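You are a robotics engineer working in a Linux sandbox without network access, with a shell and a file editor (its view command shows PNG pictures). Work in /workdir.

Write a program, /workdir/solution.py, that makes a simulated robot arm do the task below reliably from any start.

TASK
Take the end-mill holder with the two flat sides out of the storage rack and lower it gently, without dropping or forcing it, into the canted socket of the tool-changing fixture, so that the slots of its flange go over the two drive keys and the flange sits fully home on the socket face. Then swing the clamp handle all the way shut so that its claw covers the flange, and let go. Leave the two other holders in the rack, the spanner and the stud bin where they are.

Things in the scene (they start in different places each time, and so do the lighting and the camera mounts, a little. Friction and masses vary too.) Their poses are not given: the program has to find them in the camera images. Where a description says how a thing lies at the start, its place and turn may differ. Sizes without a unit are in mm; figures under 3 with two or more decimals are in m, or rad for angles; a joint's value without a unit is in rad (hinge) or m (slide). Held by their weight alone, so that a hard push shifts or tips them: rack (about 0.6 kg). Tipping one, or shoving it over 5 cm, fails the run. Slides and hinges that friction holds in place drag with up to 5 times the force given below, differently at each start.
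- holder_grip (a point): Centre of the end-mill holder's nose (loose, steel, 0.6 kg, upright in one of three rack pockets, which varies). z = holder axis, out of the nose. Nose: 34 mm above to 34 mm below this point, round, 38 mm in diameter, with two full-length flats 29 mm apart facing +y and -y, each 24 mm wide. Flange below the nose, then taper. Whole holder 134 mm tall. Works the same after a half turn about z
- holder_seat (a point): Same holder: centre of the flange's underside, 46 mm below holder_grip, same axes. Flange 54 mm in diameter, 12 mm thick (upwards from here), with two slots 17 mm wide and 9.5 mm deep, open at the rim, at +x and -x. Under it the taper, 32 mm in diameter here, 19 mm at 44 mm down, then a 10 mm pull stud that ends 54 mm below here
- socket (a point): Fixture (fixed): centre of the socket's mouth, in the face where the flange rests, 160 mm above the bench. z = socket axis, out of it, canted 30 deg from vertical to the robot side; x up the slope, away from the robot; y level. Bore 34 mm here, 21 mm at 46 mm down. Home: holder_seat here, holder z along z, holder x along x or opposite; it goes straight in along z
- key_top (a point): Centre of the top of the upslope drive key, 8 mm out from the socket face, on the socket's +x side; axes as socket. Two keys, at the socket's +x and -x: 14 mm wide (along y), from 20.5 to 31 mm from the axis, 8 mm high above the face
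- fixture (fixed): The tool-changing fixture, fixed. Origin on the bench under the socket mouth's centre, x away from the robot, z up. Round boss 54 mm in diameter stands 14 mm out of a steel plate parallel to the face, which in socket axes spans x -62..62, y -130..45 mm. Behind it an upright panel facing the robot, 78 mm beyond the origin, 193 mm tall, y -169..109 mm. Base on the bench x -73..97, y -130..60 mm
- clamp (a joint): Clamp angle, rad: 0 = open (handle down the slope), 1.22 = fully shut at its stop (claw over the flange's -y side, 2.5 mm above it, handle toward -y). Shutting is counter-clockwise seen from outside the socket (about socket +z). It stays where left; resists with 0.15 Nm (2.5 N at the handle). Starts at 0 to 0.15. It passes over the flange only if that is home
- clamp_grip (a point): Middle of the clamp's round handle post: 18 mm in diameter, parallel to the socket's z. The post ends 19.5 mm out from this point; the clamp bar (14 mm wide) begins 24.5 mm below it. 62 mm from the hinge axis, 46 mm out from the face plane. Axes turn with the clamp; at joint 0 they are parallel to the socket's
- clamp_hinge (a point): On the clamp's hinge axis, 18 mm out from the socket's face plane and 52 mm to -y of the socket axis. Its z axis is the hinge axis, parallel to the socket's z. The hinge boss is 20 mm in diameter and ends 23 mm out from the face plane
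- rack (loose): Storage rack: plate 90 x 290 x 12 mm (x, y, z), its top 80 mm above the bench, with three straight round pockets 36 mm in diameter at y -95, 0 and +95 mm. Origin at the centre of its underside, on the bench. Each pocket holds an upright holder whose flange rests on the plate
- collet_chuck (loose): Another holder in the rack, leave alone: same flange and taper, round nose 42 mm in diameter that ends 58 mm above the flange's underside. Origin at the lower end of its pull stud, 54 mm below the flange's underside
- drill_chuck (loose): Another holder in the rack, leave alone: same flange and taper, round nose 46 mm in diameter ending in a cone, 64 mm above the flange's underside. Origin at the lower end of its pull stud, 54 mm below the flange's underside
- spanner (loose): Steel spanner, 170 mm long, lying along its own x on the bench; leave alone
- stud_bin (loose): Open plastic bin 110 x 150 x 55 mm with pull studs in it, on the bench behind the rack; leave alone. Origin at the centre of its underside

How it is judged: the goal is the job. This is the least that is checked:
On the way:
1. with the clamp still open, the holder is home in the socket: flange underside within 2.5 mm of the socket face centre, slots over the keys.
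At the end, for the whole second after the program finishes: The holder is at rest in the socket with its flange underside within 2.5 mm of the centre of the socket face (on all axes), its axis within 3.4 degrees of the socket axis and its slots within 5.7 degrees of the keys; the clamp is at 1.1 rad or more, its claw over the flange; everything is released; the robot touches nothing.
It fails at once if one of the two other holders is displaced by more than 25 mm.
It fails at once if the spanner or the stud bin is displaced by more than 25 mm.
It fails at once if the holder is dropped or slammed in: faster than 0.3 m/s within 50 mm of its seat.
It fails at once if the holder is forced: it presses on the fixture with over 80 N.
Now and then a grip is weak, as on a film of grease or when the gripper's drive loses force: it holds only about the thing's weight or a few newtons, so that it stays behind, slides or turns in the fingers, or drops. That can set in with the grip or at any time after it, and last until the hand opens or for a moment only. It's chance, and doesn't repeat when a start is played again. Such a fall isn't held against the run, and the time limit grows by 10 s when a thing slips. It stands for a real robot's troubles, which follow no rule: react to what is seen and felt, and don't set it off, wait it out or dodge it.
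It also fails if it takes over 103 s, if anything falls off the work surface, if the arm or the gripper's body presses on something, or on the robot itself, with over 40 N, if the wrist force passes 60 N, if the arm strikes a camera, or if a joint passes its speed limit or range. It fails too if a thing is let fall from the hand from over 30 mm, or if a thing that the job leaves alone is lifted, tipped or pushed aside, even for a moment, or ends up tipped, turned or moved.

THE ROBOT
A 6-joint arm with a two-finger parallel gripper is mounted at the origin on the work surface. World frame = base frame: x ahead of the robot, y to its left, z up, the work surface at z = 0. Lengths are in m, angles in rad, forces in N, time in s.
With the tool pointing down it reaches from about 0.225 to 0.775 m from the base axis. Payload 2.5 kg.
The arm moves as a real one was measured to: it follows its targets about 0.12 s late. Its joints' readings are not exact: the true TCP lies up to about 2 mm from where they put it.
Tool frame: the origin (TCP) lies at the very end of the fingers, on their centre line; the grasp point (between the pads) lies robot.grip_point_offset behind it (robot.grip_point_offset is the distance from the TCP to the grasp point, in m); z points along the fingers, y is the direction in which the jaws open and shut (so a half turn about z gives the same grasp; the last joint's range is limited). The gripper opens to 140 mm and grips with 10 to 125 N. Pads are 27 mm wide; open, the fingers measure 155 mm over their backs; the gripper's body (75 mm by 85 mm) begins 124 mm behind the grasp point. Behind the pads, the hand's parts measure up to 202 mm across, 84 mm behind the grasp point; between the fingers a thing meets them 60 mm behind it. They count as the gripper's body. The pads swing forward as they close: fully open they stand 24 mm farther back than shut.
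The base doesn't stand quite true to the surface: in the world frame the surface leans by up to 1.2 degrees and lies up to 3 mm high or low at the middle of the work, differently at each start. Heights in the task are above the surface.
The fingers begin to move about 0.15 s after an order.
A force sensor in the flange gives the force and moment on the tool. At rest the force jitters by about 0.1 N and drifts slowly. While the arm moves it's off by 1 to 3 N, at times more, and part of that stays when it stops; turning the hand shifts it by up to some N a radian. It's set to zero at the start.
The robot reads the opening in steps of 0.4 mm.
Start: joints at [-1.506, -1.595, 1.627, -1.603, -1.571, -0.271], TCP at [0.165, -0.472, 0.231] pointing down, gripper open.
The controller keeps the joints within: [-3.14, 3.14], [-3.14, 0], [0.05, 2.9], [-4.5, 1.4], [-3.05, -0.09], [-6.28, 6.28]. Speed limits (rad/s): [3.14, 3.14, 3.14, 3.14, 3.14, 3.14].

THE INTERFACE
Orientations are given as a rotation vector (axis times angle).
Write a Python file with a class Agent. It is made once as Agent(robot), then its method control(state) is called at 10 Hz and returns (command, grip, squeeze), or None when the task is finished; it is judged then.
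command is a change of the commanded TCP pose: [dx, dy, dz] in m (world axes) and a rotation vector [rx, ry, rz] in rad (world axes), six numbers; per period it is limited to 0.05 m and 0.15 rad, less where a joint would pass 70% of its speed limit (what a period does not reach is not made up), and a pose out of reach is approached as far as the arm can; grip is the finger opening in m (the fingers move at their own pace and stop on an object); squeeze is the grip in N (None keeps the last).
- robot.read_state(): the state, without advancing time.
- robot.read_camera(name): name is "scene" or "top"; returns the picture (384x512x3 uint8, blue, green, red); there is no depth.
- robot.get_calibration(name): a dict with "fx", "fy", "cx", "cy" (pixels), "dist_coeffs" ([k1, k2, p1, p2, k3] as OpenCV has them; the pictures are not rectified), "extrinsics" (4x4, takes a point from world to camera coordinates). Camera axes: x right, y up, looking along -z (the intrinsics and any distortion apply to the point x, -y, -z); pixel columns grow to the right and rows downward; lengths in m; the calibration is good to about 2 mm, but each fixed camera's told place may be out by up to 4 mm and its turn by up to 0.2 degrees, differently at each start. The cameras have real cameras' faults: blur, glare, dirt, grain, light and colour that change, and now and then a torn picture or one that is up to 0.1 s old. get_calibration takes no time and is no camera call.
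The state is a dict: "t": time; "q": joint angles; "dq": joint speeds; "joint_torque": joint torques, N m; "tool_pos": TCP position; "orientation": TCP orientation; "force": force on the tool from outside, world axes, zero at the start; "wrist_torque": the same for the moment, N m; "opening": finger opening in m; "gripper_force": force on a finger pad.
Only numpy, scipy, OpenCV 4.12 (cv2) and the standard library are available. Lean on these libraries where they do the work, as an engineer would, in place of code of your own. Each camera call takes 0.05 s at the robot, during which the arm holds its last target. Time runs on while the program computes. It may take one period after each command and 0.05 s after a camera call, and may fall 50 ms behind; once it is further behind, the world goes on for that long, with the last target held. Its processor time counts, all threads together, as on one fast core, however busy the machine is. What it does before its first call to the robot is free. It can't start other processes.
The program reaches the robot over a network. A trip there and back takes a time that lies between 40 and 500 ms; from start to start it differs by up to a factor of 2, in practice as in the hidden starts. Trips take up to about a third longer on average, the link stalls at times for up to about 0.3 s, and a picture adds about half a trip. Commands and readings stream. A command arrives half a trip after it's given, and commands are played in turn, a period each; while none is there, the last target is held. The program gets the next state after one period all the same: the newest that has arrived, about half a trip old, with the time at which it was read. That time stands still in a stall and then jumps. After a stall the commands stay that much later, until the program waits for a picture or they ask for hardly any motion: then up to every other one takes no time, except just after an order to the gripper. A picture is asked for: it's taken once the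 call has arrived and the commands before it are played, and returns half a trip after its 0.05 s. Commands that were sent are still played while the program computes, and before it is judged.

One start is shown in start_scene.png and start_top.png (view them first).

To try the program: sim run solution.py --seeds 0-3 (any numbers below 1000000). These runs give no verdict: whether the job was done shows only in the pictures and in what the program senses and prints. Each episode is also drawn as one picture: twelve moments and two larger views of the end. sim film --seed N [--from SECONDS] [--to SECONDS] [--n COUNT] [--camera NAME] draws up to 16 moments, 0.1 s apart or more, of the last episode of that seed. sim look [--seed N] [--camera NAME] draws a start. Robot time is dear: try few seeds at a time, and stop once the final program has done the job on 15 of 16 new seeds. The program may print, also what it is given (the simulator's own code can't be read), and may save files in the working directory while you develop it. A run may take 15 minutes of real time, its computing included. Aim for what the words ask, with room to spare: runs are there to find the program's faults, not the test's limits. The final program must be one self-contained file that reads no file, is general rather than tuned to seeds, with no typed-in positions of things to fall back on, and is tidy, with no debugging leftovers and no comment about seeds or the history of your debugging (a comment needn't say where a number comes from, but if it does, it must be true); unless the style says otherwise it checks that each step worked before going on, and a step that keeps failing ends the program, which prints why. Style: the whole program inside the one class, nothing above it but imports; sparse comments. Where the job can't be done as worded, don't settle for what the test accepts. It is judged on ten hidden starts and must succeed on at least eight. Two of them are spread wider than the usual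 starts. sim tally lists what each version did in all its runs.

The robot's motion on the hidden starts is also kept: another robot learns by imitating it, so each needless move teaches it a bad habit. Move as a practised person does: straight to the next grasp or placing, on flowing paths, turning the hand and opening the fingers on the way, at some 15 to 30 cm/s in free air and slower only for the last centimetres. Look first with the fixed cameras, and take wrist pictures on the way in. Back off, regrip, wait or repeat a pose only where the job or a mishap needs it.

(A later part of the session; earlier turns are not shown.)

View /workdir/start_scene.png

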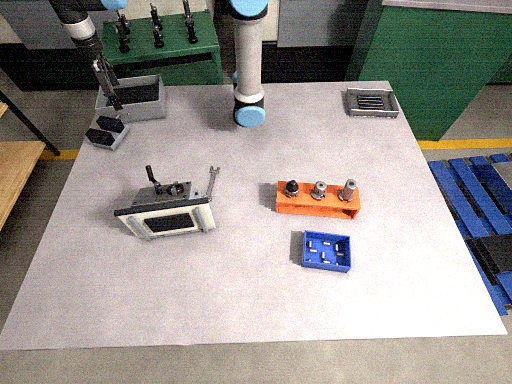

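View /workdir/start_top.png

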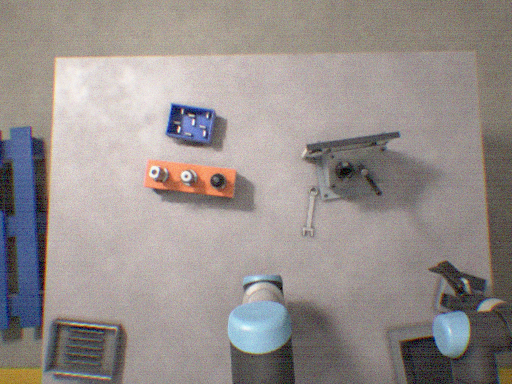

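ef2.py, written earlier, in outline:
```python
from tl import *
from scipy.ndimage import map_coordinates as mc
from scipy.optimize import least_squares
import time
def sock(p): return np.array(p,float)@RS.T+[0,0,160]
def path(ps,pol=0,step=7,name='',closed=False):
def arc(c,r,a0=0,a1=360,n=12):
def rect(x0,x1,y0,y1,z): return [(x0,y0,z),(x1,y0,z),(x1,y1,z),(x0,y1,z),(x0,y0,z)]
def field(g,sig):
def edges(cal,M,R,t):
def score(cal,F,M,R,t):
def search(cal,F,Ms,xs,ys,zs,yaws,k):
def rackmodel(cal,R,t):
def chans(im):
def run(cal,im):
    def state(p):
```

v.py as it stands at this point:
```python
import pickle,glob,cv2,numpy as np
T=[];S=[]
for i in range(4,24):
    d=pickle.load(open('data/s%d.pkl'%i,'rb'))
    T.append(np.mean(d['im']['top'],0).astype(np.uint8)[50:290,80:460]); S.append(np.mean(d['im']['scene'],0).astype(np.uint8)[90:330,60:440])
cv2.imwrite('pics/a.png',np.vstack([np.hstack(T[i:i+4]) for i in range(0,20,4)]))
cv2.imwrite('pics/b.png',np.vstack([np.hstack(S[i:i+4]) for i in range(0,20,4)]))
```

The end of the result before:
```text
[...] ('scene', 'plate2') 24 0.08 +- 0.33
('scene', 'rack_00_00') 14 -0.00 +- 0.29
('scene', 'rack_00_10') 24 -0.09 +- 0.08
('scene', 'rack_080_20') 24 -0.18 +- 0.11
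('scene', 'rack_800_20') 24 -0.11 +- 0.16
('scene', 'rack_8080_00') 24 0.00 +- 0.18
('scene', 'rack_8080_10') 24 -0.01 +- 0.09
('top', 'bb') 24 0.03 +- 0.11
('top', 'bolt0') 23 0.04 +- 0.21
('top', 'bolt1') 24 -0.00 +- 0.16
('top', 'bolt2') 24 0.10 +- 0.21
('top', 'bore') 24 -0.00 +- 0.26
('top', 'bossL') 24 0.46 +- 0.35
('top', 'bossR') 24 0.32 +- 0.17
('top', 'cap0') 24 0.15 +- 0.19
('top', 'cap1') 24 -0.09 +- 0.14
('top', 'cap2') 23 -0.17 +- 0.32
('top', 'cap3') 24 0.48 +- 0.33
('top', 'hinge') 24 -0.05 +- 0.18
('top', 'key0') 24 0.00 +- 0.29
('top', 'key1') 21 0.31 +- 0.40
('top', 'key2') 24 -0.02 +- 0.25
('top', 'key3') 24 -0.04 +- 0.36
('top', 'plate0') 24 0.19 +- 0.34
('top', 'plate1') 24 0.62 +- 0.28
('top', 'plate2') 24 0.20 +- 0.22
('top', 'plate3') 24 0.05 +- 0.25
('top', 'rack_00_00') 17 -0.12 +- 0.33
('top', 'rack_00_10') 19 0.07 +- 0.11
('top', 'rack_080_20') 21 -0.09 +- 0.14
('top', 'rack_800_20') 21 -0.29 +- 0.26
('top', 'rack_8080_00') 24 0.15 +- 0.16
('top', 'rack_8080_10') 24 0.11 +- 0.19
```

```bash
cd /workdir; cat > hv.py <<'E'
from ef2 import *
o=pickle.load(open('st.pkl','rb'))
rows=[]
for i in range(24):
    cal,im,_=load(i);po,cs=o[i];R,t=po[1];r=[]
    for n in('top','scene'):
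      for y in(95,0,-95):
        A,B=np.meshgrid(np.arange(45,-45,-.55),np.arange(45,-45,-.55))
        uv=np.float32(proj(cs[n],np.stack([B+(0 if n=='top' else -20),A+y,0*A+160],-1)@R.T*1e-3+t))
        a=cv2.remap(im[n],uv[...,0],uv[...,1],cv2.INTER_CUBIC);a=((a-a.min())/(a.max()-a.min()))**.8*255
        r.append(a.astype(np.uint8))
    r=np.hstack(r);cv2.putText(r,str(i),(2,14),0,.5,(0,255,0));rows.append(r)
cv2.imwrite('pics/a.png',np.hstack([np.vstack(rows[:12]),np.vstack(rows[12:])]))
E
python3 hv.py
```

View /workdir/pics/a.png

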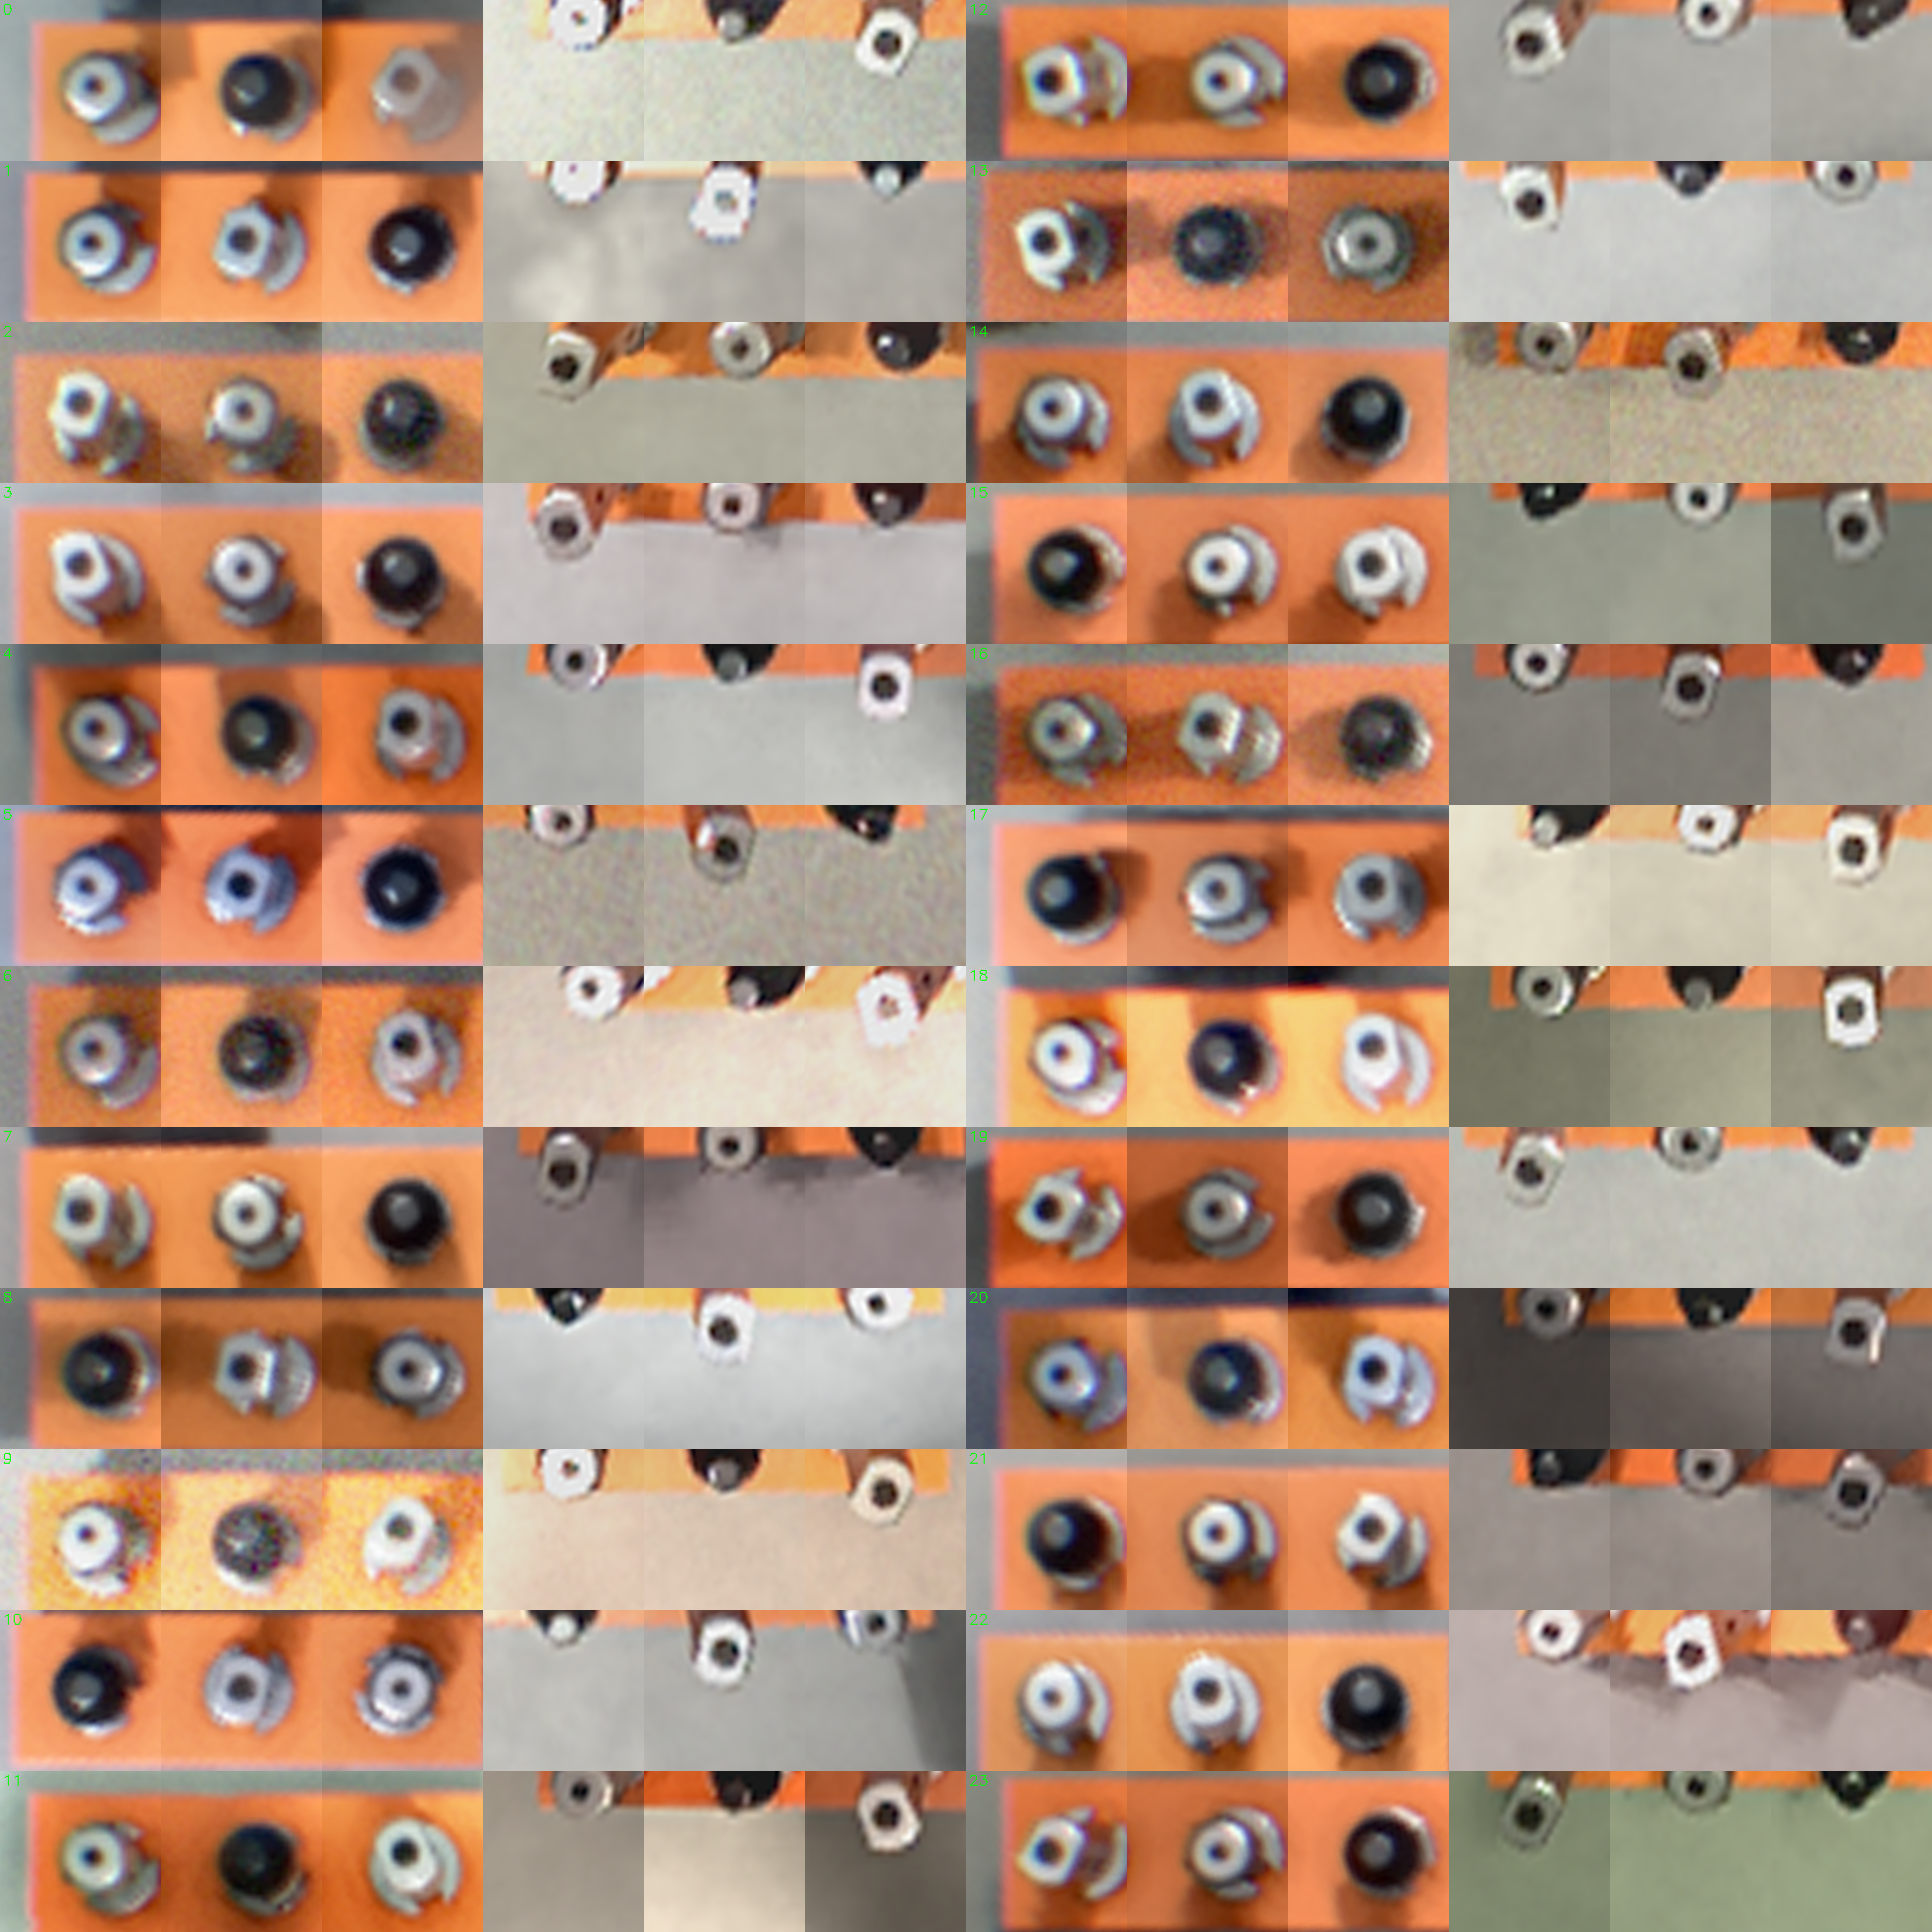

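```bash
cd /workdir; cat > hf.py <<'E'
from ef2 import *
def hmodel(eye):
    top=path(np.vstack([arc((0,0,80),19,-49.7,49.7,8),arc((0,0,80),19,130.3,229.7,8)]),0,4,closed=True)
    hole=path(arc((0,0,80),7.5),-1,4)
    half=np.vstack([[(17.5,8.5,12)],arc((0,0,12),27,18.3,161.7,14),[(-17.5,8.5,12)]])
    fl=np.vstack([path(half,0,2),path(half*[-1,-1,1],0,2)])
    d=(eye-fl[:,:3]);d=d[:,:2]/d[:,2:]*68
    q=fl[:,None,:2]+np.linspace(0,1,10)[:,None]*d[:,None]
    hid=((np.hypot(q[...,0],q[...,1])<20)&(abs(q[...,1])<15.5))[:,1:].any(1)
    return top,hole,fl[~hid]
def sc(cal,Fs,M,R,t):
    uv,n=edges(cal,M,R,t);uv=np.float32(uv);o=0
    for k,F in enumerate(Fs):
        f=cv2.remap(F,uv[...,0],uv[...,1],cv2.INTER_CUBIC)
        a=(f*n).sum(-1);b=f[...,0]*n[...,1]-f[...,1]*n[...,0]
        o=o+np.where(M[:,6]==0,a*a-b*b,(a*abs(a)*M[:,6]-b*b)*(k==0))
    return o.sum(-1)
def fld(g,k):
    g=cv2.GaussianBlur(g,(0,0),.6);z=np.dstack([cv2.Scharr(g,cv2.CV_32F,1,0),cv2.Scharr(g,cv2.CV_32F,0,1)])/32
    m=np.linalg.norm(z,axis=2,keepdims=True);return z/np.sqrt(m*m+(2*np.median(m)+k)**2)
def holder(im,cs,R,t):
    g,o=chans(im);F={n:[fld(np.log(g[n]+20),.06),fld(o[n]/100,.15)] for n in im}
    d=np.arange(-2,2.1,1)*1e-3;D=np.stack(np.meshgrid(d,d,[0]),-1).reshape(-1,3);yaws=np.radians(np.arange(-90,90,4));S=[]
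    for y in(.095,0,-.095):
        c=t+R@[0,y,.08];s=[]
        for a in yaws:
            Rh=R@Rz(a);r=[]
            for n in im:
                E=cs[n]['extrinsics'];eye=Rh.T@(-E[:3,:3].T@E[:3,3]-c)*1e3
                r+=[sc(cs[n],F[n],M,Rh,c+D) for M in hmodel(eye)]
            s.append(r)
        S.append(s)
    return np.array(S),yaws,D
if __name__=='__main__':
  o=pickle.load(open('st.pkl','rb'));rows=[];np.set_printoptions(linewidth=200,suppress=True)
  for i in range(24):
    cal,im,_=load(i);po,cs=o[i];R,t=po[1]
    S,yaws,D=holder(im,cs,R,t);T=S.sum(2);k,a,j=np.unravel_index(T.argmax(),T.shape)
    cur=T[k].max(1);far=abs((yaws-yaws[a]+np.pi/2)%np.pi-np.pi/2)>.4
    print(i,list(im),k,T.max((1,2)).round(),'yaw',np.degrees(yaws[a]).round(),D[j,:2]*1e3,'parts',np.degrees(yaws[S[k,:,:,j].argmax(0)])[[0,2,3,5]],'margin',(cur[a]-cur[far].max()).round(1))
    c=t+R@[0,(.095,0,-.095)[k],.08]+D[j];Rh=R@Rz(yaws[a]);r=[]
    for n in('top','scene'):
        E=cs[n]['extrinsics'];eye=Rh.T@(-E[:3,:3].T@E[:3,3]-c)*1e3;uv0=np.round(proj(cs[n],c+[0,0,.045]))
        v=crop(im[n],uv0,16,10)
        for u in proj(cs[n],np.vstack(hmodel(eye))[:,:3]@Rh.T*1e-3+c): cv2.circle(v,tuple(np.int32((u-uv0+16.5)*10)),1,(0,255,0),-1)
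        r.append(v)
    rows.append(np.hstack(r))
  cv2.imwrite('pics/a.png',np.hstack([np.vstack(rows[k:k+6]) for k in(0,6,12)]))
E
python3 hf.py
```

View /workdir/pics/a.png

```text
0 ['scene', 'top'] 2 [ 68.  76. 126.] yaw -30.0 [ 0. -1.] parts [-34. -30. -38.  10.] margin 18.7
1 ['scene', 'top'] 1 [ 93. 143. 112.] yaw -22.0 [1. 0.] parts [-22. -18. -18.  14.] margin 18.9
2 ['scene', 'top'] 0 [169.  90. 110.] yaw -18.0 [0. 0.] parts [-22. -18. -18. -18.] margin 35.4
3 ['scene', 'top'] 0 [175. 105. 117.] yaw 18.0 [0. 0.] parts [22. 18. 14. 18.] margin 24.9
4 ['scene', 'top'] 2 [ 65. 102. 181.] yaw 2.0 [ 0. -1.] parts [-2.  2. -2. 38.] margin 12.1
5 ['scene', 'top'] 1 [ 99. 153.  93.] yaw -18.0 [1. 1.] parts [-14.  22. -18. -14.] margin 19.6
6 ['scene', 'top'] 2 [ 81.  71. 156.] yaw 18.0 [ 1. -1.] parts [14. 14. 10. 22.] margin 24.8
7 ['scene', 'top'] 0 [143. 102. 114.] yaw -10.0 [-1. -1.] parts [-26. -10. -10. -10.] margin 19.5
8 ['scene', 'top'] 1 [ 78. 172. 119.] yaw -6.0 [ 0. -2.] parts [ -2.  -2. -10.  34.] margin 15.1
9 ['scene', 'top'] 2 [ 90.  82. 176.] yaw -26.0 [0. 1.] parts [-22. -26. -30. -30.] margin 31.2
10 ['scene', 'top'] 1 [ 94. 171. 105.] yaw -18.0 [1. 1.] parts [-14. -14. -18.  26.] margin 17.7
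11 ['scene', 'top'] 2 [ 84.  64. 204.] yaw 22.0 [ 0. -1.] parts [22. 22. 10. 26.] margin 31.8
12 ['scene', 'top'] 0 [156. 101.  87.] yaw 14.0 [ 2. -2.] parts [ 14. -22.  10.  50.] margin 20.2
13 ['scene', 'top'] 0 [164.  91. 101.] yaw 18.0 [1. 0.] parts [14. 18. 22. 50.] margin 21.6
14 ['scene', 'top'] 1 [103. 173. 105.] yaw 18.0 [ 1. -1.] parts [ 18. -14.  18.  18.] margin 12.0
15 ['scene', 'top'] 2 [ 90. 111. 209.] yaw 22.0 [ 0. -1.] parts [18. 18. 10. 22.] margin 28.5
16 ['scene', 'top'] 1 [ 77. 169.  90.] yaw -10.0 [ 0. -2.] parts [-22. -10. -18.  22.] margin 27.8
17 ['scene', 'top'] 2 [ 81. 105. 151.] yaw 6.0 [ 0. -1.] parts [  2. -30.   2.   6.] margin 10.4
18 ['scene', 'top'] 2 [ 62.  91. 217.] yaw 10.0 [-1. -1.] parts [ 6. 10.  2. 14.] margin 44.8
19 ['scene', 'top'] 0 [164.  93.  98.] yaw -22.0 [ 0. -2.] parts [-22. -22. -26. -30.] margin 27.4
20 ['scene', 'top'] 2 [ 70.  84. 191.] yaw -6.0 [-1. -2.] parts [-18.  -6. -10.  -2.] margin 23.2
21 ['scene', 'top'] 2 [ 71. 104. 168.] yaw -30.0 [ 0. -1.] parts [-34. -30. -34.   6.] margin 16.1
22 ['scene', 'top'] 1 [128. 217. 105.] yaw 14.0 [1. 0.] parts [ 14.  14. -10.  18.] margin 24.2
23 ['scene', 'top'] 0 [185. 106.  96.] yaw -26.0 [ 0. -2.] parts [-30. -22. -26. -30.] margin 30.1
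```

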